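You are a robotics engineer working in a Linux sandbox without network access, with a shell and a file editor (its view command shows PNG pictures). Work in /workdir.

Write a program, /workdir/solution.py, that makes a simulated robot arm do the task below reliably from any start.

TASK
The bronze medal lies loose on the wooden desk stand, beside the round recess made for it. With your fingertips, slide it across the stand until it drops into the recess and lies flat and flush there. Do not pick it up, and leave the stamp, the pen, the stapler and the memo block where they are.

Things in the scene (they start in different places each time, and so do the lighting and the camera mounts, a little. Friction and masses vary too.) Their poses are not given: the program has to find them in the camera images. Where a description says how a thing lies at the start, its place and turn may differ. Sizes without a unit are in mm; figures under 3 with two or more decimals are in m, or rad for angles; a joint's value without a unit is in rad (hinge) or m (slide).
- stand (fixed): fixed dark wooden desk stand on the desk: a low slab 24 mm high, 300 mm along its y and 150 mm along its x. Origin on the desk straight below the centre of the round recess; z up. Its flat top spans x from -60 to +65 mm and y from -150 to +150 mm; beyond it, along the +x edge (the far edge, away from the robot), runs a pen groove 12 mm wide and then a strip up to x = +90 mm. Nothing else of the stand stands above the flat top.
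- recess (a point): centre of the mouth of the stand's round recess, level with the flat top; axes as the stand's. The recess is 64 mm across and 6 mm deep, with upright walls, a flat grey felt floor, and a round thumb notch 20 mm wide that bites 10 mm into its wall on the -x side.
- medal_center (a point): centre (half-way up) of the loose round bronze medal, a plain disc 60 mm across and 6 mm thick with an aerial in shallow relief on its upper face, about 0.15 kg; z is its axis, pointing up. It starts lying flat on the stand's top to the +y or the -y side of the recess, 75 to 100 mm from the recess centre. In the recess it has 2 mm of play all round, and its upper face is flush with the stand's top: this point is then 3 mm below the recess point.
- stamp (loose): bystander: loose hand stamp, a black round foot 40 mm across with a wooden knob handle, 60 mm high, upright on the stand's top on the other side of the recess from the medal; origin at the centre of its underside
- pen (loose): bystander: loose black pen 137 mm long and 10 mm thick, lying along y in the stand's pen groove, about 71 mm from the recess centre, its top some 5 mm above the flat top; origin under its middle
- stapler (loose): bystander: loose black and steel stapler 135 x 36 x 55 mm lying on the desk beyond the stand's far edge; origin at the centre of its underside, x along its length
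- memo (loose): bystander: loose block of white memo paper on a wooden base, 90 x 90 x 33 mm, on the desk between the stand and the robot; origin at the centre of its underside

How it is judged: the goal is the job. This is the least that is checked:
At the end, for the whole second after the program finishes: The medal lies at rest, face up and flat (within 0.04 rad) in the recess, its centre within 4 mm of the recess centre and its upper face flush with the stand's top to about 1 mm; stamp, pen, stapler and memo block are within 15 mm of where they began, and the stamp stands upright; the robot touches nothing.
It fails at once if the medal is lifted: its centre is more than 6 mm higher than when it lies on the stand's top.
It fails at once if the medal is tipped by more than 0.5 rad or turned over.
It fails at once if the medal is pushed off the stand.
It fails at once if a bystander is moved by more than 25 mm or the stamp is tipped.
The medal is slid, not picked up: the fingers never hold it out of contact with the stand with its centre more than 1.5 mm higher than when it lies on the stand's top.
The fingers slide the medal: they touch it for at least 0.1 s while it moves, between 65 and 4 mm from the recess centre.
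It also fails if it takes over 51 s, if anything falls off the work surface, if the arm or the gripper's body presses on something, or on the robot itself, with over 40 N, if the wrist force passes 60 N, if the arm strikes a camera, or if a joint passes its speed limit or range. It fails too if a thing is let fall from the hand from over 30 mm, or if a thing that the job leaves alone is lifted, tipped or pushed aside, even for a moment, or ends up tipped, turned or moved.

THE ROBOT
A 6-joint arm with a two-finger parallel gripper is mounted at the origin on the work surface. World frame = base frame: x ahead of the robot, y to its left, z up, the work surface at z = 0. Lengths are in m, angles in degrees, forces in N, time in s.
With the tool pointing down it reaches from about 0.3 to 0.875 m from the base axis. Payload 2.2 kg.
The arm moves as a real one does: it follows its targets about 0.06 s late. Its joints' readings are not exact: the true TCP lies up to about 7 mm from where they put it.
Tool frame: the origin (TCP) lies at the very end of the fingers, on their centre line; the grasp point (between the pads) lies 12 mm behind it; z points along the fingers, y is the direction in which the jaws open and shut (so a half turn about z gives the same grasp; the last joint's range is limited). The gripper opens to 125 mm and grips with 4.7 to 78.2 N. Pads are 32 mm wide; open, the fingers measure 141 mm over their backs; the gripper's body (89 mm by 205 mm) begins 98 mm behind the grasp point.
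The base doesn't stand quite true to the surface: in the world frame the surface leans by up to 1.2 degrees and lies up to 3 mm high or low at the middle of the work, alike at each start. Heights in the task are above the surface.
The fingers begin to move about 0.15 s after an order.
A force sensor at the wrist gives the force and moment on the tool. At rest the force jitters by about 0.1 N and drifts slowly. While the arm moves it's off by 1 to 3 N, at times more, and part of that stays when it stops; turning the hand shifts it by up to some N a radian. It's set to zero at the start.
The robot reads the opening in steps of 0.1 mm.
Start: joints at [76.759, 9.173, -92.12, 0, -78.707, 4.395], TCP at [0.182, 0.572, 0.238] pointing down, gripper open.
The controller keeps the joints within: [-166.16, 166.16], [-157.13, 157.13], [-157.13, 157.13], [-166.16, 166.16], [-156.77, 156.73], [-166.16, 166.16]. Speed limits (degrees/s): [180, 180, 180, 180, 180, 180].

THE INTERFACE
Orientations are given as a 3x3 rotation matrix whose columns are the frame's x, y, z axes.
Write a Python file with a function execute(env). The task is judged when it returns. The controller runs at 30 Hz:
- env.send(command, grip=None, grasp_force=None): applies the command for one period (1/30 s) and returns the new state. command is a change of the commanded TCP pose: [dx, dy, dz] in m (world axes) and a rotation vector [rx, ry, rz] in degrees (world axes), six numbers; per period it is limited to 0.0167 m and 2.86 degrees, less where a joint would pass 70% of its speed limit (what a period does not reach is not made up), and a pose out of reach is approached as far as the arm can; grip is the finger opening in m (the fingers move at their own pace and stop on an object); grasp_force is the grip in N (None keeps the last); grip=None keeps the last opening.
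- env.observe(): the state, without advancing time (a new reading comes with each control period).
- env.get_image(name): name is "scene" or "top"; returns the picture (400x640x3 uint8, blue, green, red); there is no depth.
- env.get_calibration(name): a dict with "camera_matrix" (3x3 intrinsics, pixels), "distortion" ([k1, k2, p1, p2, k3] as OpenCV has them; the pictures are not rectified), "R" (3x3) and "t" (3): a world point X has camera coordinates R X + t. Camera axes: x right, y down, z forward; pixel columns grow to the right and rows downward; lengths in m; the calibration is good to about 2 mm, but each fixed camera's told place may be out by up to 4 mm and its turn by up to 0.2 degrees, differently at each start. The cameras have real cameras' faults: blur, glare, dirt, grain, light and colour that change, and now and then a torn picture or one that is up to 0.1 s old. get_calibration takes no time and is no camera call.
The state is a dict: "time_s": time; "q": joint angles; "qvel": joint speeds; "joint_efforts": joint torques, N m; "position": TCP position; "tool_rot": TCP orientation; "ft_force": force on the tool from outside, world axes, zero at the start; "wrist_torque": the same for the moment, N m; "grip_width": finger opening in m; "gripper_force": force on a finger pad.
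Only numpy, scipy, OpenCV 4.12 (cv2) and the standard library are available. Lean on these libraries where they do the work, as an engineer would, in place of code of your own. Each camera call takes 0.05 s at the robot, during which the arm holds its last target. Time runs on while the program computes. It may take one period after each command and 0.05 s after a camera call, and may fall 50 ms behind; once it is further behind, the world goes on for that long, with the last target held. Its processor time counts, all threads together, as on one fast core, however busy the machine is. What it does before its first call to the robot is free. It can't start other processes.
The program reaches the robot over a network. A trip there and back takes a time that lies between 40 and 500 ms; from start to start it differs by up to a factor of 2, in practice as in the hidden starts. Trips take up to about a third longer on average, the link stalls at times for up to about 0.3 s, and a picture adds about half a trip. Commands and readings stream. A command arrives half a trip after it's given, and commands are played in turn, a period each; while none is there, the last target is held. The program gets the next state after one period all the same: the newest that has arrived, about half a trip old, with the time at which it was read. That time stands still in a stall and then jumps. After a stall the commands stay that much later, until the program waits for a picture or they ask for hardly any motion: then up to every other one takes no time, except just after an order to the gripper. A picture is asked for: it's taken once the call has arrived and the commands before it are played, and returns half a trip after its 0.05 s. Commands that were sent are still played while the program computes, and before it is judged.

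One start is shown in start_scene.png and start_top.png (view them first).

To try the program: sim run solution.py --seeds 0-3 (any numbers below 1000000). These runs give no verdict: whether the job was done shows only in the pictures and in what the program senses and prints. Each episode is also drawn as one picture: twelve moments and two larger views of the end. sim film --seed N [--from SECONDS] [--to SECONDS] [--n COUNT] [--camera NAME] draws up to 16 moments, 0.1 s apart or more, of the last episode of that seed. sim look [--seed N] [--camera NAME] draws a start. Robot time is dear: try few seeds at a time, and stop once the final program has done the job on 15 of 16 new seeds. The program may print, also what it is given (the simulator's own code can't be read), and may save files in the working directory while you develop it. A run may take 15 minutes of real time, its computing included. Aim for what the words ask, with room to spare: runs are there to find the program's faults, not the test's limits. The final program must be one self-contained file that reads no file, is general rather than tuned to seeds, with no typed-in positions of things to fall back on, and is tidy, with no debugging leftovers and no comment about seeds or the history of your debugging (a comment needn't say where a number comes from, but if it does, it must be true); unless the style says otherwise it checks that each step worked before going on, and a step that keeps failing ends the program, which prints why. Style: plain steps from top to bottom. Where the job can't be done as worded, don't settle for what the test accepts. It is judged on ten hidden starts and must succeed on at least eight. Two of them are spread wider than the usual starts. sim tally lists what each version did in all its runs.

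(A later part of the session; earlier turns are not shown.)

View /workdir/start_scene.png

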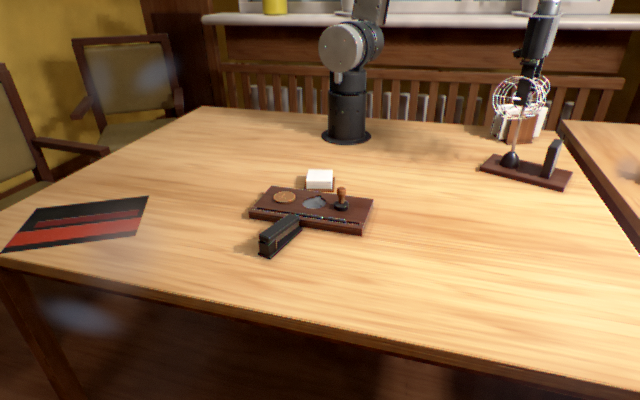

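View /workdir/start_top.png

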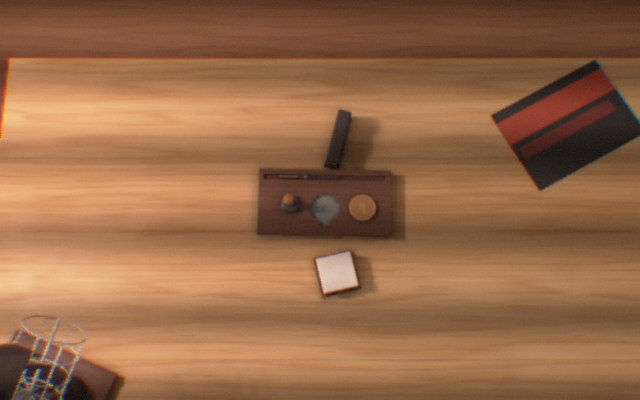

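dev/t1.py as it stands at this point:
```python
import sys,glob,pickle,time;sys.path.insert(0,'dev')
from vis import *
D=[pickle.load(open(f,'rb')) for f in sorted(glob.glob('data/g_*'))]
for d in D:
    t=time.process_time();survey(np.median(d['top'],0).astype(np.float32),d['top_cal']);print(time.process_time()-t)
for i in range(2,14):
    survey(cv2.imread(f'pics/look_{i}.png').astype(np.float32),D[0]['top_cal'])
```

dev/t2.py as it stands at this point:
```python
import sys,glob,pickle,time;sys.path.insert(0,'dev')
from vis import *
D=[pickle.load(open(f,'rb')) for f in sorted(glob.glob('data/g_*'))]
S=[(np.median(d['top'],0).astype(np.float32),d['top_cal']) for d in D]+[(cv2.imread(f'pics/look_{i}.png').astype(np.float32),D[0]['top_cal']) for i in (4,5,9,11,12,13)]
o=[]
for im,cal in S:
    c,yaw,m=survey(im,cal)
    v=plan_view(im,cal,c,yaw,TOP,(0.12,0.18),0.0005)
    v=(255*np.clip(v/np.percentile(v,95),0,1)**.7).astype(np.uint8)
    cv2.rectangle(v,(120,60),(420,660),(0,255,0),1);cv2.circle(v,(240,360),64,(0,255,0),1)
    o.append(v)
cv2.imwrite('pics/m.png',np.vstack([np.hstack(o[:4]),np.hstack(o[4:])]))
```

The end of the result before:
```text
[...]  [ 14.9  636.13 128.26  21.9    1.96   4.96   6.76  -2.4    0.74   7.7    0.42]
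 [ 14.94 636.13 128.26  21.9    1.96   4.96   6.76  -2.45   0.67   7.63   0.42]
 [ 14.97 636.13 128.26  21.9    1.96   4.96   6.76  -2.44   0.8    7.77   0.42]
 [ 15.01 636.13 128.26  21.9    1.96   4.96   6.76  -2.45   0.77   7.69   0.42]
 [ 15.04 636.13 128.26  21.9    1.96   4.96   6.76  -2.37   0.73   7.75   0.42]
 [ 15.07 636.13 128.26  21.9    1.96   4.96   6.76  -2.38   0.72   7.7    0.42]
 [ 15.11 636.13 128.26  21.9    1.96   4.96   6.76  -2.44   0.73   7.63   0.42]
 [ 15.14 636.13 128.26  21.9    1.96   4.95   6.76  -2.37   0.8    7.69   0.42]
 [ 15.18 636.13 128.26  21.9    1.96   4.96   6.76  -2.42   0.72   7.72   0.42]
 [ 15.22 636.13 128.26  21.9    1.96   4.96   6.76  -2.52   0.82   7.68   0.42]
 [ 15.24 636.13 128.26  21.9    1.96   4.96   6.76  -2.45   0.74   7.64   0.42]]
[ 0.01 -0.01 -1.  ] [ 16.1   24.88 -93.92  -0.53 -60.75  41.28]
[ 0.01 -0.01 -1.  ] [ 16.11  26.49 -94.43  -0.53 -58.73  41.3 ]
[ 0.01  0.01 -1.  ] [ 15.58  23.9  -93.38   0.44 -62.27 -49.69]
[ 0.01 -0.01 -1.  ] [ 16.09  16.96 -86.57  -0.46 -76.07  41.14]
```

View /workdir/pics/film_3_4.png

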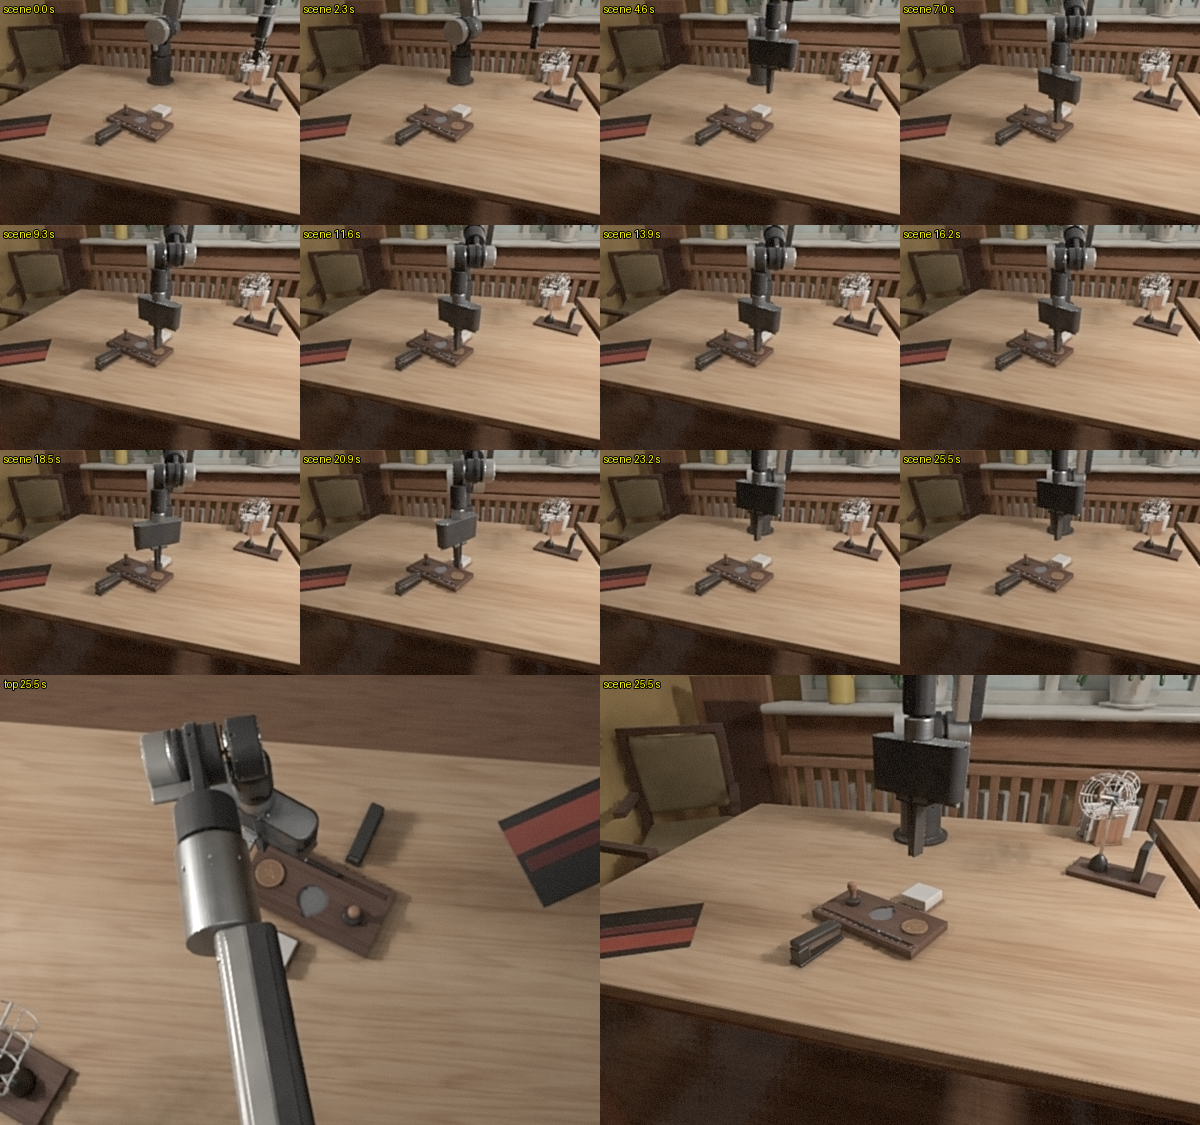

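```bash
cd /workdir; cat > solution.py <<'E'
"""Slide the bronze medal into the recess of the desk stand.

The top camera finds the recess and the medal, and the fingertips feel their heights. The flat back
of the shut fingers then pushes the medal along the line between the two: a flat face moves a disc
along its normal wherever it meets it, so a sideways error of the hand does not spoil the aim.
Where there is no room behind the medal, the fingertips drag it from above instead.
Lengths are in m, forces in N, angles in rad.
"""
import cv2
import numpy as np
from scipy.optimize import least_squares
from scipy.spatial.transform import Rotation

# The things.
TOP = 0.024                     # height of the stand's top
STAND_X, STAND_Y = (-0.060, 0.090), (-0.150, 0.150)
GROOVE_X = 0.065                # where the pen groove begins
RECESS_R, MEDAL_R = 0.032, 0.030
THICK = 0.006                   # thickness of the medal and depth of the recess

# The robot.
RATE = 30
FINGER_HALF_WIDTH, FINGER_THICK = 0.016, 0.008
STIFFNESS = 6500                # N/m, fingertips pressed down on the medal
TIME_LIMIT = 51

# The plan.
HAND_ERROR = 0.013              # allowance for the errors of arm and camera together
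SKIM = 0.0022                   # height of the fingertips over the stand while they push
HOVER = 0.015                   # height for short hops over the medal
TRAVEL_Z = 0.13                 # clears the stamp, the tallest thing near the stand
TOUCH_FORCE, JAM_FORCE, DRAG_FORCE = 3.0, 5.0, 7.0
NEAR = 0.012                    # this near the centre the medal has tipped into the recess
ATTEMPTS = 4
ATTEMPT_TIME = 12               # s that must be left to begin another attempt
UP = np.array([0.0, 0.0, 1.0])


class Failure(Exception):
    """A step did not work; the message says why."""


def turn(angle):
    return np.array([[np.cos(angle), -np.sin(angle)], [np.sin(angle), np.cos(angle)]])


def unit(vector):
    return vector / np.linalg.norm(vector)


# ---------------------------------------------------------------- seeing

def photograph(env):
    """Log colours of the top view; the median of three pictures removes a torn one."""
    pictures = np.array([env.get_image("top") for _ in range(3)])
    return np.log(np.sort(pictures, axis=0)[1].astype(np.float32) + 10)


def plan_view(feature, cal, centre, z, half_size, step):
    """The picture resampled on the plane at height z: columns run along x, rows along y."""
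    n = np.round(np.array(half_size) / step).astype(int)
    x, y = centre - n * step
    to_camera = cal["R"] @ np.array([[step, 0, x], [0, step, y], [0, 0, z]])
    to_camera[:, 2] += cal["t"]
    maps = cv2.initUndistortRectifyMap(cal["camera_matrix"], cal["distortion"], np.linalg.inv(to_camera),
                                       np.eye(3), (2 * n + 1).tolist(), cv2.CV_32FC1)
    return cv2.remap(feature, *maps, cv2.INTER_LINEAR, borderMode=cv2.BORDER_REPLICATE)


def template_grid(half_size, step):
    n = round(half_size / step)
    return np.stack(np.meshgrid(*[np.arange(-n, n + 1) * step] * 2), axis=-1)


def correlate(view, template, mask):
    score = cv2.matchTemplate(view, template.astype(np.float32), cv2.TM_CCOEFF_NORMED,
                              mask=mask.astype(np.float32))
    return np.nan_to_num(score, posinf=0, neginf=0)


def peak(score, centre, step):
    """The best score of a plan view's score map, and its place."""
    _, best, _, at = cv2.minMaxLoc(score)
    return best, centre + (np.array(at) - np.array(score.shape[::-1]) // 2) * step


def edge_offsets(feature, cal, points, normals, reach):
    """How far along each normal, from its world point, the feature falls most steeply."""
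    steps = np.arange(-reach, reach + 1e-6, 0.0004)
    rays = points[:, None] + steps[:, None] * np.c_[normals, np.zeros(len(normals))][:, None]
    pixels, _ = cv2.projectPoints(rays.reshape(-1, 3), cv2.Rodrigues(cal["R"])[0], cal["t"],
                                  cal["camera_matrix"], cal["distortion"])
    profiles = cv2.remap(feature, pixels.reshape(len(points), -1, 2).astype(np.float32), None,
                         cv2.INTER_CUBIC, borderMode=cv2.BORDER_REPLICATE)
    slopes = np.gradient(cv2.GaussianBlur(profiles, (0, 0), 3, sigmaY=1), axis=1)
    return steps[slopes.argmin(axis=1)]


def robust_fit(matrix, offsets):
    """Linear fit that ignores stray edge points; also the share of points that agree with it."""
    fit = least_squares(lambda p: matrix @ p - offsets, np.zeros(matrix.shape[1]),
                        loss="cauchy", f_scale=0.001, x_scale=0.001)
    return fit.x, np.mean(abs(fit.fun) < 0.002)


def find_disc(feature, cal, around, half_size, z, radius, angles):
    """Centre of the disc that stands out in the feature, or None; its rim is fitted at the angles."""
    step = 0.002
    distance = np.linalg.norm(template_grid(radius + 0.008, step), axis=-1)
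    view = plan_view(feature, cal, around, z, np.add(half_size, radius + 0.008), step)
    score, centre = peak(correlate(view, distance < radius, distance < radius + 0.008), around, step)
    normals = np.c_[np.cos(angles), np.sin(angles)]
    for reach in (0.007, 0.005):
        rim = np.c_[centre + radius * normals, np.full(len(angles), z)]
        change, share = robust_fit(np.c_[normals, np.ones(len(angles))],
                                   edge_offsets(feature, cal, rim, normals, reach))
        centre = centre + change[:2]
    return centre if score > 0.5 and share > 0.5 and abs(change[2]) < 0.003 else None


def search_stand(picture, cal):
    """Rough recess centre and turn of the stand: a dark rectangle with a grey spot, within reach."""
    step, middle, half_size = 0.005, np.array([0.6, 0.0]), 0.2
    view = plan_view(cv2.GaussianBlur(picture, (0, 0), 0.8), cal, middle, TOP, (0.5, 0.6), step)
    blue, _, red = cv2.split(view)
    n = round(half_size / step)
    grey_spot = (cv2.blur(blue - red, (7, 7)) - cv2.blur(blue - red, (21, 21)))[n:-n, n:-n]
    candidates = []
    for yaw in np.radians(np.arange(-60, 61, 4)):
        x, y = np.moveaxis(template_grid(half_size, step) @ turn(yaw), -1, 0)
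        outside = np.maximum(abs(x - np.mean(STAND_X)) - np.ptp(STAND_X) / 2, abs(y) - STAND_Y[1])
        score = correlate(red, outside > 0, abs(outside) < 0.018) + np.clip(grey_spot, -0.15, 0.15)
        candidates.append((*peak(score, middle, step), yaw))
    return max(candidates, key=lambda candidate: candidate[0])[1:]


def fit_outline(brightness, cal, centre, yaw):
    """Recess centre and turn of the stand as its outline gives them."""
    eye = -cal["R"].T @ cal["t"]
    xs, ys = np.linspace(*STAND_X, 22)[1:-1], np.linspace(*STAND_Y, 42)[1:-1]
    local = np.array([(x, y) for x in STAND_X for y in ys] + [(x, y) for y in STAND_Y for x in xs])
    outward = np.repeat([[-1, 0], [1, 0], [0, -1], [0, 1]], [len(ys)] * 2 + [len(xs)] * 2, axis=0)
    lever = local[:, 0] * outward[:, 1] - local[:, 1] * outward[:, 0]
    for reach in (0.012, 0.006, 0.004):
        points, normals = centre + local @ turn(yaw).T, outward @ turn(yaw).T
        # A side that faces the camera shows its foot against the desk, any other its upper edge.
        z = np.where(np.sum((eye[:2] - points) * normals, axis=1) > 0, 0, TOP)
        change, _ = robust_fit(np.c_[normals, lever],
                               edge_offsets(-brightness, cal, np.c_[points, z], normals, reach))
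        centre, yaw = centre + change[:2], yaw + change[2]
    return centre, yaw


def find_stand(picture, cal):
    """Recess centre and turn of the stand, or None unless the felt and the outline agree."""
    blue, green, red = cv2.split(picture)
    rough, yaw = search_stand(picture, cal)
    off_the_notch = yaw + np.radians(np.linspace(-150, 150, 60))
    by_felt = find_disc(blue - red, cal, rough, (0.04, 0.04), TOP - THICK / 2, RECESS_R, off_the_notch)
    if by_felt is None:
        return None
    by_outline, yaw = fit_outline(green + red, cal, by_felt, yaw)
    if np.linalg.norm(by_outline - by_felt) > 0.006:
        return None
    return (by_felt + by_outline) / 2, yaw


def find_medal(picture, cal, recess, yaw):
    """Centre of the medal, a bright warm disc on the stand, or None."""
    blue, green, red = cv2.split(picture)
    warmth, all_round = red + green - blue, np.radians(np.arange(0, 360, 6))
    half_size = abs(turn(yaw)) @ (0.05, 0.125)
    medal = find_disc(warmth, cal, recess, half_size, TOP + 0.7 * THICK, MEDAL_R, all_round)
    if medal is not None and np.linalg.norm(medal - recess) < NEAR:
        medal = find_disc(warmth, cal, recess, (NEAR, NEAR), TOP, MEDAL_R, all_round)
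    return medal


def look_for(env, name, finder, picture, *known):
    """What the finder sees in the picture or, failing that, in up to three new ones."""
    cal = env.get_calibration("top")
    for retry in range(4):
        found = finder(photograph(env) if retry else picture, cal, *known)
        if found is not None:
            return found
    raise Failure(f"the top camera does not show the {name} clearly")


# ---------------------------------------------------------------- moving

class Arm:
    """Keeps the commanded pose, since the readings arrive late. The fingers stay shut."""

    def __init__(self, env):
        self.env = env
        self.state = env.observe()
        self.take_reading_as_target()

    def take_reading_as_target(self):
        self.target = np.array(self.state["position"])
        self.rotation = Rotation.from_matrix(self.state["tool_rot"])

    def step(self, shift=(0, 0, 0), rotvec=(0, 0, 0)):
        self.state = self.env.send(np.r_[shift, np.degrees(rotvec)], grip=0.0, grasp_force=30)
        self.target = self.target + shift
        self.rotation = Rotation.from_rotvec(rotvec) * self.rotation

    def settle(self, within=0.001):
        """Wait until the readings show the arm at rest at its target; returns the force at rest."""
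        calm = []
        for _ in range(3 * RATE):
            last_time = self.state["time_s"]
            self.step()
            if np.linalg.norm(self.state["position"] - self.target) > within or max(abs(self.state["qvel"])) > 1:
                calm = []
            elif self.state["time_s"] > last_time:
                calm.append(self.state["ft_force"])
            if len(calm) == 4:
                return np.mean(calm, axis=0)
        raise Failure("the arm does not come to rest at its target")

    def move(self, goal, rotation=None):
        """A smooth straight move through free space."""
        shift = goal - self.target
        rotvec = np.zeros(3) if rotation is None else (rotation * self.rotation.inv()).as_rotvec()
        distance = np.linalg.norm(shift)
        duration = max(distance / 0.25, np.sqrt(distance / 0.2), np.linalg.norm(rotvec) / 0.8, 0.2)
        for share in np.diff(-np.cos(np.linspace(0, np.pi, round(duration * RATE) + 1)) / 2):
            self.step(shift * share, rotvec * share)

    def creep(self, goal, speed, lead, too_much):
        """Move slowly until too_much(force) holds; returns whether the goal was reached.

        The target stays within `lead` of the newest reading, which bounds the force in a link stall.
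        """
        deadline = self.state["time_s"] + 3 + 4 * np.linalg.norm(goal - self.target) / speed
        while np.linalg.norm(goal - self.state["position"]) > 0.001 or not np.allclose(goal, self.target):
            if too_much(self.state["ft_force"]):
                return False
            if self.state["time_s"] > deadline:
                raise Failure("the arm does not follow its target")
            left = np.linalg.norm(goal - self.target)
            room = max(lead - np.linalg.norm(self.target - self.state["position"]), 0)
            self.step((goal - self.target) * min(speed / RATE, room, left) / max(left, 1e-9))
        return True

    def rise(self, z):
        self.move(np.r_[self.target[:2], z])


def facing(direction, place):
    """Tool pointing down with the back of a finger facing the direction, the last joint near its middle."""
    y = np.r_[direction * np.sign(direction @ turn(-np.pi / 2) @ place), 0]
    return Rotation.from_matrix(np.c_[np.cross(y, -UP), y, -UP])


def arrive_over(arm, place, direction):
    """Travel to above a place on the stand, and bring the commanded pose in step with the readings."""
    arm.move(np.r_[place, TRAVEL_Z], facing(direction, place))
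    arm.settle(within=0.02)
    arm.take_reading_as_target()
    arm.move(np.r_[place, TOP + THICK + 2 * HOVER], facing(direction, place))


def step_aside(arm, recess):
    """Swing the arm out of the top camera's view of the stand."""
    arm.rise(TRAVEL_Z)
    arm.move(np.r_[turn(-0.6) @ recess, TRAVEL_Z])
    arm.settle(within=0.005)


def touch(arm, place, highest, lowest):
    """Feel for a surface between two heights and stay on it; returns its height and the free force."""
    arm.move(np.r_[place, arm.target[2]])
    arm.rise(highest + 0.002)
    rest = arm.settle()
    if arm.creep(np.r_[place, lowest - 0.002], 0.006, 0.0022, lambda f: f[2] - rest[2] > TOUCH_FORCE):
        raise Failure("the fingertips feel no surface where the camera sees one")
    height = arm.state["position"][2] + (arm.state["ft_force"][2] - rest[2]) / STIFFNESS
    return height, rest


def push_start(medal, recess):
    return medal + unit(medal - recess) * (MEDAL_R + HAND_ERROR + FINGER_THICK)


def room_to_push(medal, recess, yaw, side):
    """Whether the fingers fit behind the medal, clear of pen and memo block and away from the stamp."""
    back = unit(medal - recess) @ turn(yaw)
    x, y = (push_start(medal, recess) - recess) @ turn(yaw)
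    spread = abs(back) @ (FINGER_THICK, FINGER_HALF_WIDTH) + HAND_ERROR
    return y * side > 0 and STAND_X[0] < x - spread and x + spread < GROOVE_X


def push(arm, medal, recess, top_height):
    """Push the medal until it drops and the fingers pass over it, or until it meets the far wall."""
    def skimming(place):
        return np.r_[place, top_height(place) + SKIM]

    def blocked(force):
        return np.linalg.norm(force - rest) > JAM_FORCE

    ahead = unit(recess - medal)
    start = skimming(push_start(medal, recess))
    centred = recess - ahead * (MEDAL_R + FINGER_THICK)
    arm.move(start + HOVER * UP, facing(ahead, recess))
    arm.move(start + THICK * UP)
    rest = arm.settle()
    if not arm.creep(start, 0.008, 0.003, blocked):
        raise Failure("the fingers land on something behind the medal")
    if arm.creep(skimming(centred - ahead * (HAND_ERROR + 0.004)), 0.025, 0.008, blocked):
        arm.creep(skimming(centred + ahead * HAND_ERROR), 0.012, 0.004, blocked)
    # Backing off first keeps the rising fingers from lifting the medal's edge.
    arm.move(np.r_[arm.state["position"][:2] - ahead * 0.005, arm.target[2]])


def drag(arm, shift, height, rest):
    """With the fingertips on the medal, draw it along by the shift under a steady light load."""
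    arm.rise(height - DRAG_FORCE / STIFFNESS)
    arm.settle()
    steps = round(RATE * np.linalg.norm(shift) / 0.015) + 1
    for _ in range(steps):
        load = arm.state["ft_force"] - rest
        if np.linalg.norm(load) > 3 * DRAG_FORCE:
            break
        wanted_z = arm.state["position"][2] + (load[2] - DRAG_FORCE) / STIFFNESS
        arm.step(np.r_[shift / steps, 0.2 * (wanted_z - arm.target[2])])


# ---------------------------------------------------------------- the job

def seat_medal(env, arm):
    # 1. Find the recess and the medal.
    picture = photograph(env)
    recess, yaw = look_for(env, "stand", find_stand, picture)
    medal = look_for(env, "medal", find_medal, picture, recess, yaw)
    side = np.sign((medal - recess) @ turn(yaw)[:, 1])

    # 2. Leave the start inward and upward, go to the recess and feel the height of its floor.
    arm.move(np.r_[0.8 * arm.target[:2], arm.target[2] + 0.04])
    arrive_over(arm, recess, unit(recess - medal))
    if arm.state["grip_width"] > 0.003:
        raise Failure("the fingers do not shut")
    floor, _ = touch(arm, recess, TOP - THICK + HAND_ERROR, TOP - THICK - HAND_ERROR)
    flush = floor + THICK
    clear = flush + THICK + HOVER
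    arm.rise(clear)

    for _ in range(ATTEMPTS):
        # 3. Feel the medal's face. With the floor, that gives the slope of the stand's top.
        away = medal - recess
        face, rest = touch(arm, medal, flush + THICK + 0.003, flush - 0.003)

        # 4. Slide the medal.
        if np.linalg.norm(away) < NEAR:
            print("nudging the medal to the centre")
            drag(arm, -away - 0.002 * unit(away), face, rest)
        elif abs(face - THICK - flush) > 0.005:
            raise Failure("the heights felt on the medal and in the recess do not fit together")
        elif room_to_push(medal, recess, yaw, side):
            print("pushing the medal to the recess")
            slope = (face - THICK - flush) * away / max(away @ away, 0.05 ** 2)
            arm.rise(clear)
            push(arm, medal, recess, lambda place: flush + slope @ (place - recess))
        else:
            print("no room behind the medal: dragging it into line with the recess")
            across = turn(yaw)[:, 0]
            drag(arm, -(away @ across) * across, face, rest)

        # 5. Look where it lies. If that is the recess, feel whether it is flush.
        step_aside(arm, recess)
        medal = look_for(env, "medal", find_medal, photograph(env), recess, yaw)
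        off_centre = np.linalg.norm(medal - recess)
        arm.move(np.r_[medal, TRAVEL_Z])
        arm.rise(clear)
        if off_centre < NEAR:
            face, _ = touch(arm, recess, flush + THICK, flush - 0.002)
            print(f"medal {1000 * off_centre:.1f} mm off centre, its face {1000 * (face - flush):+.1f} mm from flush")
            arm.rise(clear)
            if abs(face - flush) < 0.001:
                return
        if arm.state["time_s"] > TIME_LIMIT - ATTEMPT_TIME:
            raise Failure("the medal is not seated and there is no time for another attempt")
    raise Failure(f"the medal is not seated after {ATTEMPTS} attempts")


def execute(env):
    arm = Arm(env)
    try:
        seat_medal(env, arm)
        print("done: the medal lies flush in the recess")
    except Failure as failure:
        print(f"stopped: {failure}")
    arm.rise(max(arm.target[2], TRAVEL_Z))
E
for i in $(seq 14 49); do sim look --seed $i --camera top >/dev/null; done
cat > dev/t4.py <<'E'
import sys,glob,pickle,time;sys.path.insert(0,'.')
from solution import *
import solution as S
D=[pickle.load(open(f,'rb')) for f in sorted(glob.glob('data/g_*'))]
T=[(np.median(d['top'],0).astype(np.float32),d['top_cal']) for d in D]+[(cv2.imread(f'pics/look_{i}.png').astype(np.float32),D[0]['top_cal']) for i in range(2,50)]
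fo=S.fit_outline; rec={}
def f(b,cal,c,y):
    r=fo(b,cal,c,y); rec['d']=((r[0]-c)@turn(r[1])*1e3).round(1); rec['sh']=rec['s'][-3:]; return r
rf=S.robust_fit
def g(m,o):
    r=rf(m,o); rec['s'].append(round(float(r[1]),2)); return r
S.fit_outline=f;S.robust_fit=g
o=[]
for k,(im,cal) in enumerate(T):
    p=np.log(im+10); rec.clear(); rec['s']=[]; t=time.process_time()
    st=find_stand(p,cal)
    if st is None: print(k,'NO STAND',rec); continue
    c,yaw=st; m=find_medal(p,cal,c,yaw)
    if m is None: print(k,'NO MEDAL',rec); continue
    l=(m-c)@turn(yaw)
    print(k,c.round(3),round(np.degrees(yaw),1),'outline-felt',rec['d'],rec['s'][1],rec['s'][4],rec['s'][-1],'medal',(l*1e3).round(1),room_to_push(m,c,yaw,np.sign(l[1])),round(time.process_time()-t,2))
    v=plan_view(im,cal,c,TOP,(.2,.2),.001); v=(255*np.clip(v/np.percentile(v,90),0,1)**.7).astype(np.uint8)
    cv2.circle(v,(200,200),32,(0,255,0),1); cv2.circle(v,tuple(int(round(x)) for x in 200+(m-c)*1e3),31,(255,0,0),1)
    v=cv2.warpAffine(v,cv2.getRotationMatrix2D((200,200),np.degrees(yaw),1),(400,400))[40:360,110:300]
    cv2.line(v,(155,0),(155,320),(0,255,255),1);cv2.putText(v,str(k),(2,15),0,.6,(0,0,255),2); o.append(v)
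while len(o)%10:o.append(o[0]*0)
cv2.imwrite('pics/m.png',np.vstack([np.hstack(o[i:i+10]) for i in range(0,len(o),10)]))
E
python3 dev/t4.py
```

View /workdir/pics/m.png

```text
0 [0.489 0.043] 23.2 outline-felt [-1.3  0.8] 1.0 0.91 1.0 medal [39.1 95.6] False 0.2
1 [ 0.677 -0.015] -25.2 outline-felt [1.8 0.1] 1.0 0.93 1.0 medal [ -7.2 103.3] True 0.18
2 [ 0.581 -0.135] -18.6 outline-felt [-0.   0.1] 0.95 0.99 1.0 medal [ 17.2 102. ] True 0.19
3 [ 0.578 -0.2  ] 0.7 outline-felt [ 1.  -1.5] 1.0 1.0 1.0 medal [-7.8 80.9] True 0.19
4 [0.582 0.029] -28.5 outline-felt [0.7 0.1] 0.98 1.0 1.0 medal [  9.6 105.2] True 0.19
5 [0.67  0.184] -8.4 outline-felt [0.9 0.7] 0.72 0.72 1.0 medal [ 32.1 -91.6] False 0.19
6 [ 0.641 -0.184] 1.2 outline-felt [ 1.8 -2.2] 0.95 1.0 1.0 medal [ -8.2 -90.8] True 0.19
7 [0.554 0.033] -21.7 outline-felt [0.2 1.7] 1.0 0.84 1.0 medal [ 5.3 87.8] True 0.19
8 [0.499 0.17 ] 17.3 outline-felt [0.4 1.7] 1.0 0.86 1.0 medal [ -9.3 -86.7] True 0.19
9 [0.588 0.054] 14.3 outline-felt [-0.2 -0. ] 0.95 0.92 1.0 medal [ 11.2 -73.9] True 0.19
10 [ 0.623 -0.104] -21.7 outline-felt [3.1 0.1] 0.93 1.0 1.0 medal [ 1.5 83.7] True 0.18
11 [0.584 0.078] -29.4 outline-felt [ 0.3 -0.8] 1.0 0.97 1.0 medal [-14.3 -78.3] True 0.18
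12 [0.614 0.109] -15.4 outline-felt [0.5 1.9] 0.88 0.52 1.0 medal [15.6 95.9] True 0.18
13 [0.509 0.134] -16.1 outline-felt [0.4 1.3] 0.95 0.58 1.0 medal [ 11.6 -89.4] True 0.18
14 NO STAND {'s': [0.98, 1.0, 0.53, 0.63, 0.82], 'd': array([-7.1,  2.8]), 'sh': [0.53, 0.63, 0.82]}
15 [0.587 0.168] 15.0 outline-felt [-0.3  0.1] 0.98 0.78 1.0 medal [20.1 87.7] True 0.19
16 [0.6   0.075] -28.8 outline-felt [-0.4  0.3] 0.85 0.76 1.0 medal [  0.7 -92.9] True 0.19
17 [ 0.499 -0.132] -10.3 outline-felt [0.2 1.1] 1.0 0.69 1.0 medal [ -1.1 -88.5] True 0.19
18 NO STAND {'s': [1.0, 1.0, 0.37, 0.52, 0.68], 'd': array([-7.8, -0.4]), 'sh': [0.37, 0.52, 0.68]}
19 [0.641 0.095] -23.6 outline-felt [0.4 1.5] 1.0 0.8 1.0 medal [ -1.8 -85.4] True 0.19
20 [ 0.458 -0.066] -1.2 outline-felt [ 0.  -0.6] 1.0 0.99 1.0 medal [ 6.1 77.6] True 0.19
21 [0.444 0.01 ] 21.1 outline-felt [-0.1  1.4] 1.0 0.82 1.0 medal [ 3.3 87.6] True 0.19
22 [0.557 0.16 ] -0.6 outline-felt [1.9 3.3] 0.98 0.92 1.0 medal [-13.2  87.8] True 0.18
23 [0.524 0.072] -23.1 outline-felt [1.2 0.7] 1.0 0.81 1.0 medal [ 4.7 91.9] True 0.19
24 [ 0.625 -0.019] -3.1 outline-felt [0.7 0.9] 0.92 0.97 1.0 medal [ -5.6 104.1] True 0.18
25 [ 0.456 -0.065] -9.0 outline-felt [-0.8 -0.9] 1.0 1.0 1.0 medal [13.9 99.1] True 0.17
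26 [ 0.482 -0.039] 7.6 outline-felt [-0.4 -1.4] 1.0 0.76 1.0 medal [ -8.3 -94.2] True 0.18
27 [0.681 0.051] -11.5 outline-felt [1.6 1.1] 0.98 0.69 1.0 medal [-2.8 99.9] True 0.18
28 [0.532 0.21 ] -30.4 outline-felt [2.5 0.3] 0.97 0.78 1.0 medal [-11.9  96.6] True 0.19
29 [ 0.517 -0.071] -19.2 outline-felt [0.3 2.3] 1.0 0.82 1.0 medal [-20.4  82.3] False 0.19
30 [ 0.609 -0.076] 1.3 outline-felt [-2.   2.2] 1.0 0.63 1.0 medal [  6.6 -75. ] True 0.19
31 [ 0.489 -0.052] 1.5 outline-felt [-0.4 -0.7] 0.97 0.95 0.98 medal [18.2 98. ] True 0.19
32 [0.617 0.043] 15.5 outline-felt [2.7 3.2] 1.0 0.62 1.0 medal [-13.6  78.4] True 0.18
33 [ 0.525 -0.15 ] 13.5 outline-felt [1.9 1. ] 1.0 0.7 1.0 medal [ 11.  -95.4] True 0.19
34 [0.498 0.038] 7.3 outline-felt [ 0.6 -1.2] 0.82 0.97 1.0 medal [  3.1 -49.2] True 0.19
35 NO STAND {'s': [1.0, 1.0, 0.48, 0.71, 0.82], 'd': array([-7.4,  1.4]), 'sh': [0.48, 0.71, 0.82]}
36 [ 0.516 -0.092] 0.3 outline-felt [-0.1 -0.7] 1.0 0.98 1.0 medal [-13.   92.3] True 0.18
37 [0.44  0.113] 10.0 outline-felt [0. 2.] 1.0 0.86 1.0 medal [ 5.1 91.9] True 0.18
38 NO STAND {'s': [1.0, 1.0, 0.57, 0.58, 0.79], 'd': array([-7.5, -0.2]), 'sh': [0.57, 0.58, 0.79]}
39 [ 0.555 -0.055] -9.0 outline-felt [-0.3 -1.4] 1.0 0.99 1.0 medal [ -0.8 -83.4] True 0.18
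40 [0.504 0.071] -25.7 outline-felt [ 1.5 -0.3] 1.0 0.99 1.0 medal [ -8.6 -91.7] True 0.19
41 [ 0.481 -0.122] 17.3 outline-felt [0.9 0. ] 1.0 0.72 1.0 medal [  5.  106.5] True 0.19
42 NO STAND {'s': [1.0, 1.0, 0.53, 0.62, 0.78], 'd': array([-7.3,  2. ]), 'sh': [0.53, 0.62, 0.78]}
43 [ 0.607 -0.21 ] 12.9 outline-felt [2.7 2.3] 0.92 0.75 1.0 medal [16.  96.3] True 0.19
44 [ 0.453 -0.018] 24.8 outline-felt [-1.5 -0.1] 1.0 1.0 1.0 medal [ 6.7 90.6] True 0.19
45 [ 0.462 -0.09 ] 11.7 outline-felt [ 0.9 -0.3] 1.0 0.92 1.0 medal [ 16.9 -81.9] True 0.19
46 [ 0.466 -0.063] 4.4 outline-felt [0.3 0.3] 0.98 0.9 1.0 medal [-1.2 87.3] True 0.19
47 [0.638 0.124] -20.9 outline-felt [-0.1  3.7] 0.9 0.68 1.0 medal [-2.6 79.9] True 0.18
48 [ 0.451 -0.031] 3.9 outline-felt [0.4 1.8] 1.0 0.84 1.0 medal [  3.1 -71.5] True 0.17
49 [ 0.621 -0.012] -28.7 outline-felt [0.7 0.7] 0.92 0.9 1.0 medal [ 0.6 96.3] True 0.17
```

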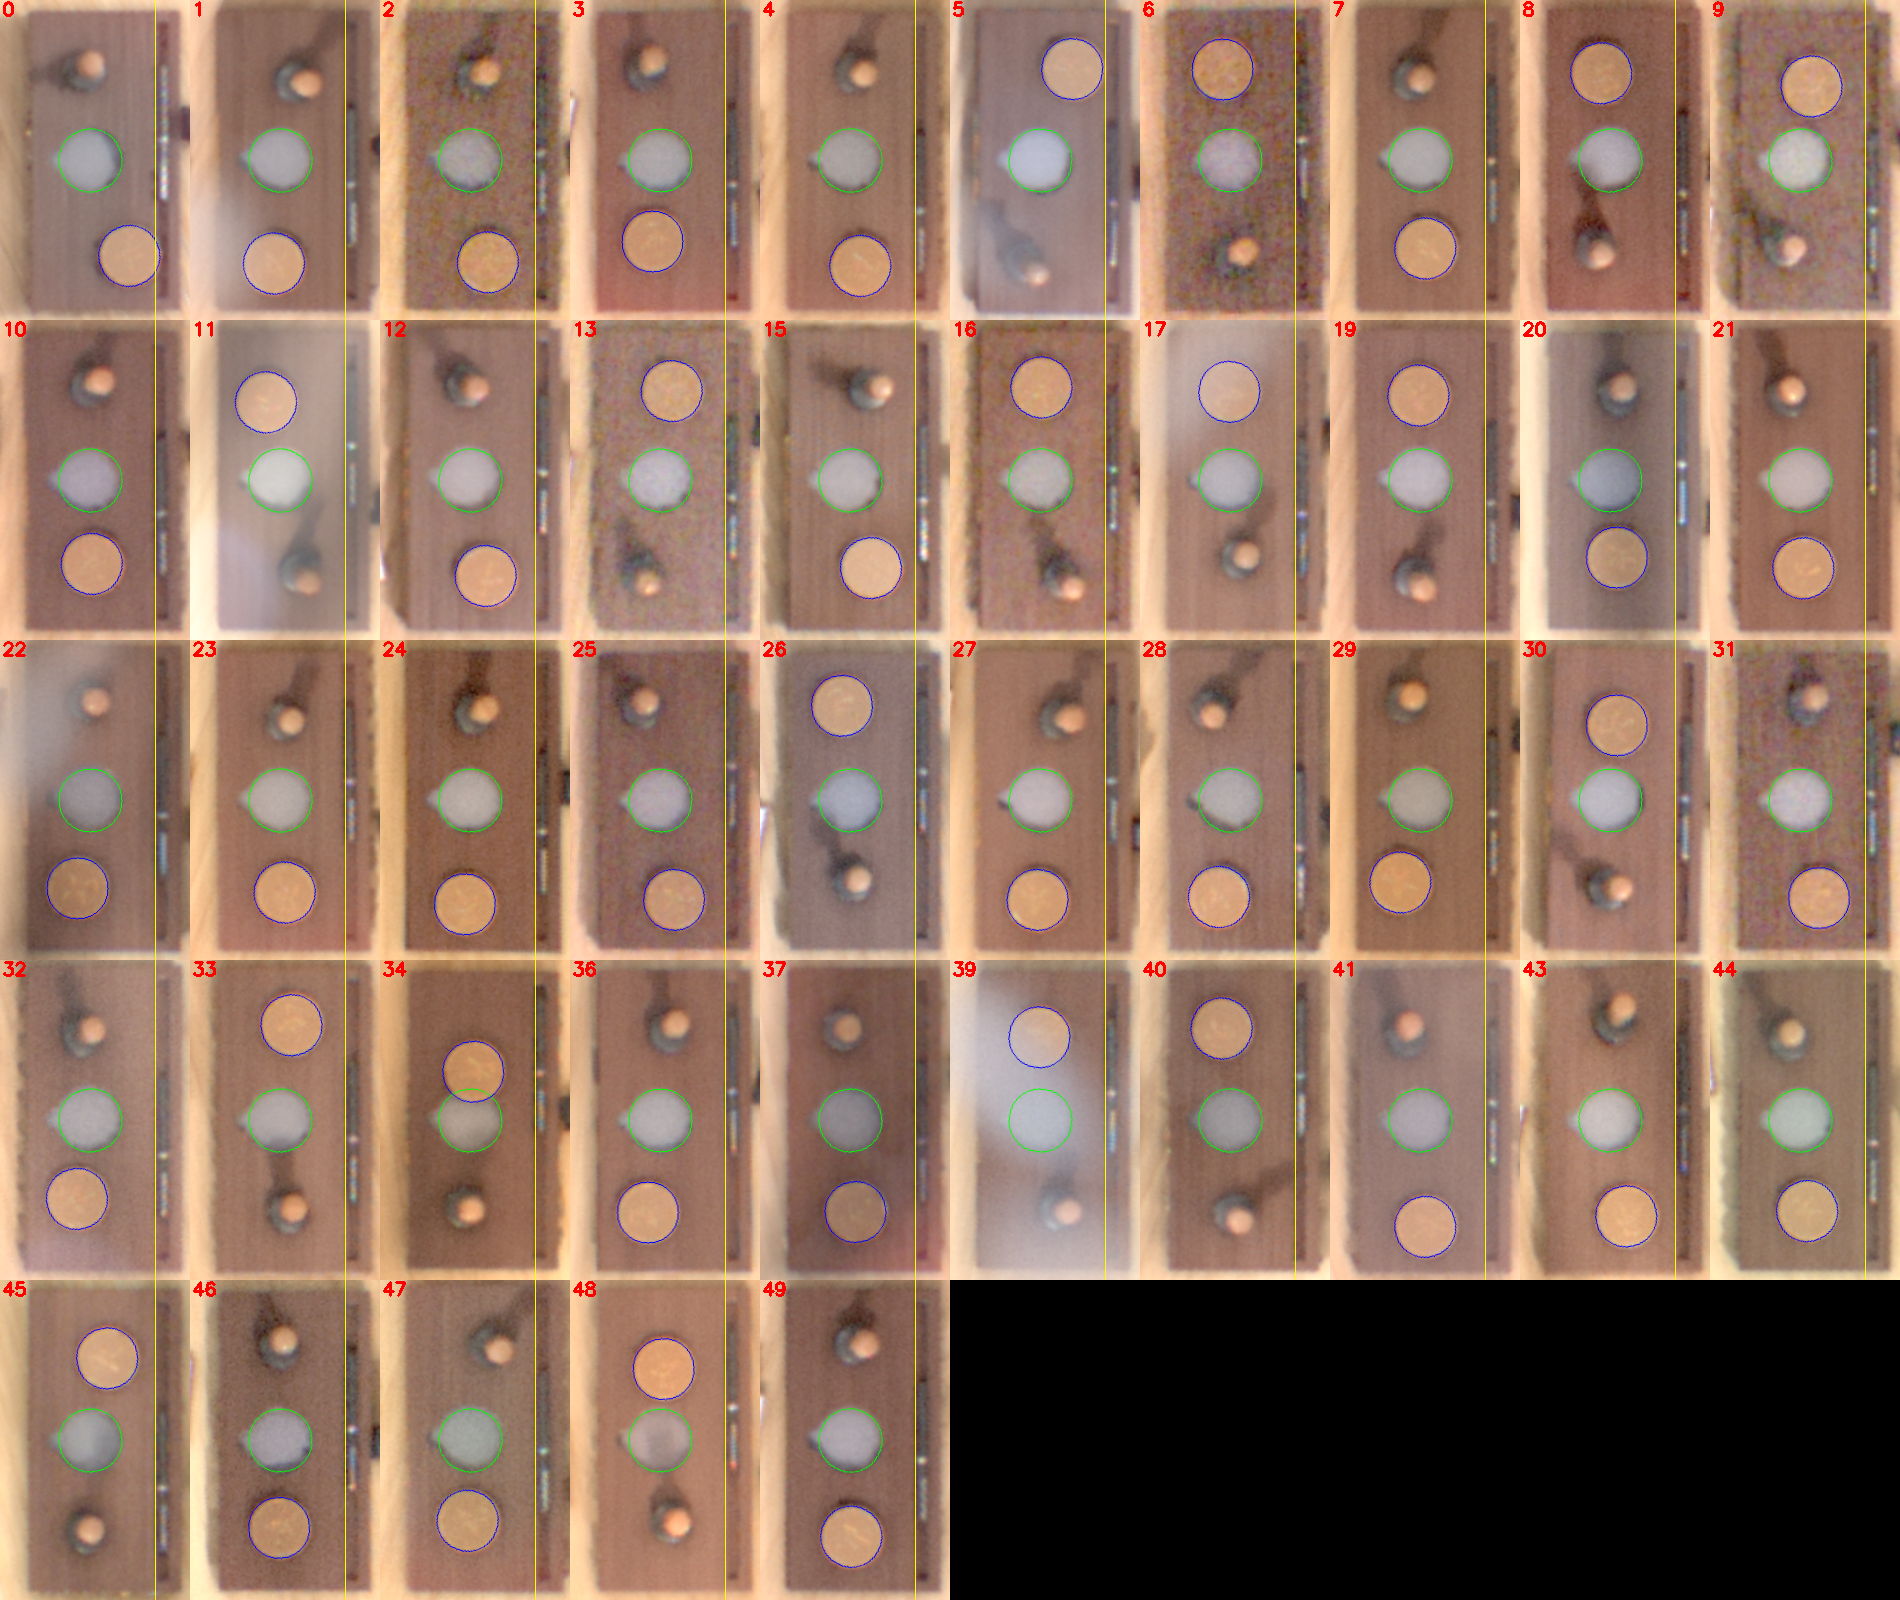

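```bash
cd /workdir; python3 - <<'E'
s=open('solution.py').read()
s=s.replace('''    """Recess centre and turn of the stand as its outline gives them."""''','''    """Recess centre and turn of the stand from its far edge and its ends (shadows blur the near edge)."""''')
s=s.replace("[(x, y) for x in STAND_X for y in ys] + [","[(STAND_X[1], y) for y in ys] + [")
s=s.replace("[[-1, 0], [1, 0], [0, -1], [0, 1]], [len(ys)] * 2 + [len(xs)] * 2","[[1, 0], [0, -1], [0, 1]], [len(ys), len(xs), len(xs)]")
open('solution.py','w').write(s)
E
python3 dev/t4.py | cut -c1-90
python3 - <<'E'
import cv2,numpy as np
for i in range(2,22):
    im=cv2.imread(f'/workdir/pics/look_{i}.png').astype(np.float32); im=np.log(cv2.GaussianBlur(im,(0,0),1.2)+10)
    hp=im-cv2.GaussianBlur(im,(0,0),4); g=hp[...,1]; gy,gx=np.gradient(g); Y,X=np.mgrid[:400,:640]
    rad=gx*(X-320)+gy*(Y-200); A=np.c_[g.ravel(),rad.ravel(),gx.ravel(),gy.ravel()]
    o=[]
    for c in (0,2):
        p=np.linalg.lstsq(A,hp[...,c].ravel(),rcond=None)[0]; o+=list(np.round([p[1]/p[0]*1e3,p[2]/p[0],p[3]/p[0]],2))
    print(i,*o)
E
```

```text
0 [0.489 0.043] 23.1 outline-felt [-1.2  0.9] 1.0 0.96 1.0 medal [38.8 95.7] False 0.18
1 [ 0.677 -0.015] -25.3 outline-felt [1.8 0.1] 1.0 0.9 1.0 medal [ -7.2 103.3] True 0.18
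2 [ 0.58  -0.135] -18.8 outline-felt [-0.8 -0. ] 0.95 1.0 1.0 medal [ 17.3 102.1] True 0.1
3 [ 0.578 -0.2  ] 0.6 outline-felt [ 1.2 -1.4] 1.0 0.97 1.0 medal [-8.  80.8] True 0.18
4 [0.584 0.028] -28.5 outline-felt [3.7 0.1] 0.98 0.96 1.0 medal [  8.2 105.2] True 0.17
5 [0.67  0.184] -8.4 outline-felt [1.1 0.8] 0.72 0.75 1.0 medal [ 32.  -91.6] False 0.17
6 [ 0.641 -0.184] 1.0 outline-felt [ 2.3 -2.3] 0.95 1.0 1.0 medal [ -8.2 -90.8] True 0.17
7 [0.555 0.033] -22.3 outline-felt [2.5 2.1] 1.0 0.76 1.0 medal [ 3.2 87.7] True 0.17
8 [0.499 0.17 ] 17.1 outline-felt [1.  1.9] 1.0 0.82 1.0 medal [ -9.4 -86.9] True 0.18
9 [0.588 0.054] 14.4 outline-felt [-0.2 -0. ] 0.95 0.97 1.0 medal [ 11.1 -73.9] True 0.18
10 [ 0.623 -0.104] -21.5 outline-felt [4.  0.1] 0.93 1.0 1.0 medal [ 1.4 83.7] True 0.18
11 [0.583 0.078] -29.4 outline-felt [-0.5 -0.7] 1.0 0.96 1.0 medal [-13.8 -78.3] True 0.18
12 [0.614 0.109] -15.4 outline-felt [0.5 2. ] 0.88 0.72 1.0 medal [15.6 95.9] True 0.19
13 [0.509 0.134] -15.9 outline-felt [0.8 1.4] 0.95 0.66 1.0 medal [ 11.2 -89.4] True 0.18
14 [0.698 0.032] 15.1 outline-felt [3.  2.3] 1.0 0.75 1.0 medal [  2.6 -68.9] True 0.18
15 [0.587 0.168] 15.1 outline-felt [ 0.1 -0.1] 0.98 0.85 1.0 medal [20.  87.7] True 0.18
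16 [0.6   0.075] -28.7 outline-felt [-0.   0.3] 0.85 0.78 1.0 medal [  0.4 -92.9] True 0.1
17 NO STAND {'s': [1.0, 1.0, 0.66, 0.66, 0.78], 'd': array([6.6, 0.9]), 'sh': [0.66, 0.66,
18 [0.572 0.074] -25.3 outline-felt [ 0.5 -2.1] 1.0 0.85 1.0 medal [ 34.6 -92.5] False 0.1
19 [0.642 0.095] -23.5 outline-felt [1.1 1.5] 1.0 0.7 1.0 medal [ -2.2 -85.4] True 0.17
20 [ 0.458 -0.066] -1.3 outline-felt [-0.1 -0.4] 1.0 0.99 1.0 medal [ 5.9 77.5] True 0.17
21 [0.445 0.011] 21.1 outline-felt [0.6 1.5] 1.0 0.82 1.0 medal [ 3.  87.6] True 0.18
22 [0.558 0.16 ] -0.4 outline-felt [2.3 3.2] 0.98 0.86 1.0 medal [-13.1  87.9] True 0.18
23 [0.526 0.072] -23.7 outline-felt [4.9 0.8] 1.0 0.9 1.0 medal [ 2.  91.9] True 0.18
24 [ 0.625 -0.019] -3.0 outline-felt [0.7 0.9] 0.92 0.95 1.0 medal [ -5.5 104.1] True 0.18
25 [ 0.456 -0.065] -9.2 outline-felt [-1.  -0.7] 1.0 1.0 1.0 medal [13.8 99.1] True 0.18
26 [ 0.482 -0.039] 7.6 outline-felt [ 0.1 -1.5] 1.0 1.0 1.0 medal [ -8.6 -94.2] True 0.18
27 NO STAND {'s': [0.98, 0.98, 0.6, 0.61, 0.79], 'd': array([8.2, 1.1]), 'sh': [0.6, 0.61,
28 NO STAND {'s': [0.95, 0.97, 0.44, 0.62, 0.82], 'd': array([7.6, 0.5]), 'sh': [0.44, 0.6
29 [ 0.518 -0.071] -19.1 outline-felt [1.9 2.6] 1.0 0.79 1.0 medal [-20.9  82.2] False 0.1
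30 [ 0.611 -0.076] 2.7 outline-felt [1.7 2. ] 1.0 0.78 1.0 medal [  3. -75.] True 0.17
31 [ 0.488 -0.052] 1.3 outline-felt [-1.1 -0.5] 0.97 0.91 0.98 medal [18.3 98. ] True 0.17
32 [0.617 0.043] 15.4 outline-felt [3.1 3.1] 1.0 0.86 1.0 medal [-13.8  78.5] True 0.17
33 [ 0.525 -0.149] 13.6 outline-felt [2.6 1.2] 1.0 0.8 1.0 medal [ 10.7 -95.5] True 0.17
34 [0.498 0.038] 7.2 outline-felt [-0.8 -1.1] 0.82 0.94 1.0 medal [  3.9 -49.2] True 0.18
35 [ 0.631 -0.085] 20.5 outline-felt [3.3 0.9] 1.0 0.76 1.0 medal [-10.8 -85.1] True 0.18
36 [ 0.516 -0.092] 0.2 outline-felt [ 0.9 -0.4] 1.0 0.96 1.0 medal [-13.7  92.1] True 0.18
37 [0.441 0.113] 9.9 outline-felt [0.9 2.1] 1.0 0.79 1.0 medal [ 4.5 91.9] True 0.18
38 [ 0.6   -0.116] 3.4 outline-felt [2. 0.] 1.0 0.93 1.0 medal [  2.7 -99. ] True 0.18
39 [ 0.555 -0.055] -9.0 outline-felt [-0.5 -1.2] 1.0 0.97 1.0 medal [ -0.7 -83.4] True 0.1
40 [0.504 0.071] -25.8 outline-felt [ 1.4 -0.2] 1.0 0.99 1.0 medal [ -8.5 -91.8] True 0.18
41 [ 0.481 -0.122] 17.3 outline-felt [1.4 0.1] 1.0 0.9 1.0 medal [  4.8 106.4] True 0.17
42 [ 0.563 -0.023] 16.2 outline-felt [2.5 2.4] 1.0 0.69 1.0 medal [-16.1 -91.8] True 0.17
43 [ 0.608 -0.21 ] 12.9 outline-felt [3.1 2.5] 0.92 0.93 1.0 medal [15.8 96.3] True 0.17
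44 [ 0.453 -0.017] 25.0 outline-felt [-0.4 -0. ] 1.0 1.0 1.0 medal [ 6.5 90.6] True 0.17
45 [ 0.463 -0.09 ] 11.6 outline-felt [ 2.  -0.6] 1.0 0.91 1.0 medal [ 16.5 -81.7] True 0.1
46 [ 0.466 -0.063] 4.5 outline-felt [0.5 0.3] 0.98 0.82 1.0 medal [-1.1 87.3] True 0.16
47 NO STAND {'s': [0.88, 0.9, 0.5, 0.71, 0.84], 'd': array([-10.6,   3.6]), 'sh': [0.5, 0.
48 [ 0.452 -0.031] 3.6 outline-felt [1.4 1.8] 1.0 0.78 1.0 medal [  2.8 -71.5] True 0.17
49 [ 0.621 -0.012] -28.7 outline-felt [0.9 0.7] 0.92 0.85 1.0 medal [ 0.5 96.3] True 0.17
2 5.12 -0.3 0.03 -4.61 0.02 -0.07
3 5.47 -0.25 -0.07 -4.81 -0.11 -0.02
4 5.39 -0.28 -0.04 -4.64 -0.12 0.02
5 5.71 -0.27 0.0 -4.87 -0.07 -0.02
6 4.49 -0.33 -0.01 -4.13 0.12 0.0
7 5.43 -0.26 -0.05 -4.85 -0.09 0.02
8 5.57 -0.33 0.03 -4.59 -0.07 -0.01
9 4.91 -0.32 -0.01 -4.61 0.08 -0.08
10 5.66 -0.21 -0.1 -4.97 -0.01 0.03
11 5.26 -0.11 -0.08 -4.77 -0.1 -0.03
12 5.37 -0.23 -0.02 -4.62 -0.07 -0.01
13 4.8 -0.33 0.03 -4.25 0.06 -0.02
14 5.53 -0.17 -0.04 -4.84 -0.02 0.04
15 5.02 -0.2 -0.06 -4.52 -0.02 0.03
16 4.59 -0.23 -0.03 -4.09 0.07 -0.0
17 5.64 -0.09 -0.03 -4.91 -0.08 -0.01
18 5.37 -0.19 -0.09 -4.73 -0.02 -0.02
19 5.2 -0.23 -0.06 -4.91 -0.03 0.02
20 5.58 -0.18 -0.05 -4.93 -0.01 -0.01
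21 5.42 -0.16 0.03 -4.34 -0.12 0.04
```

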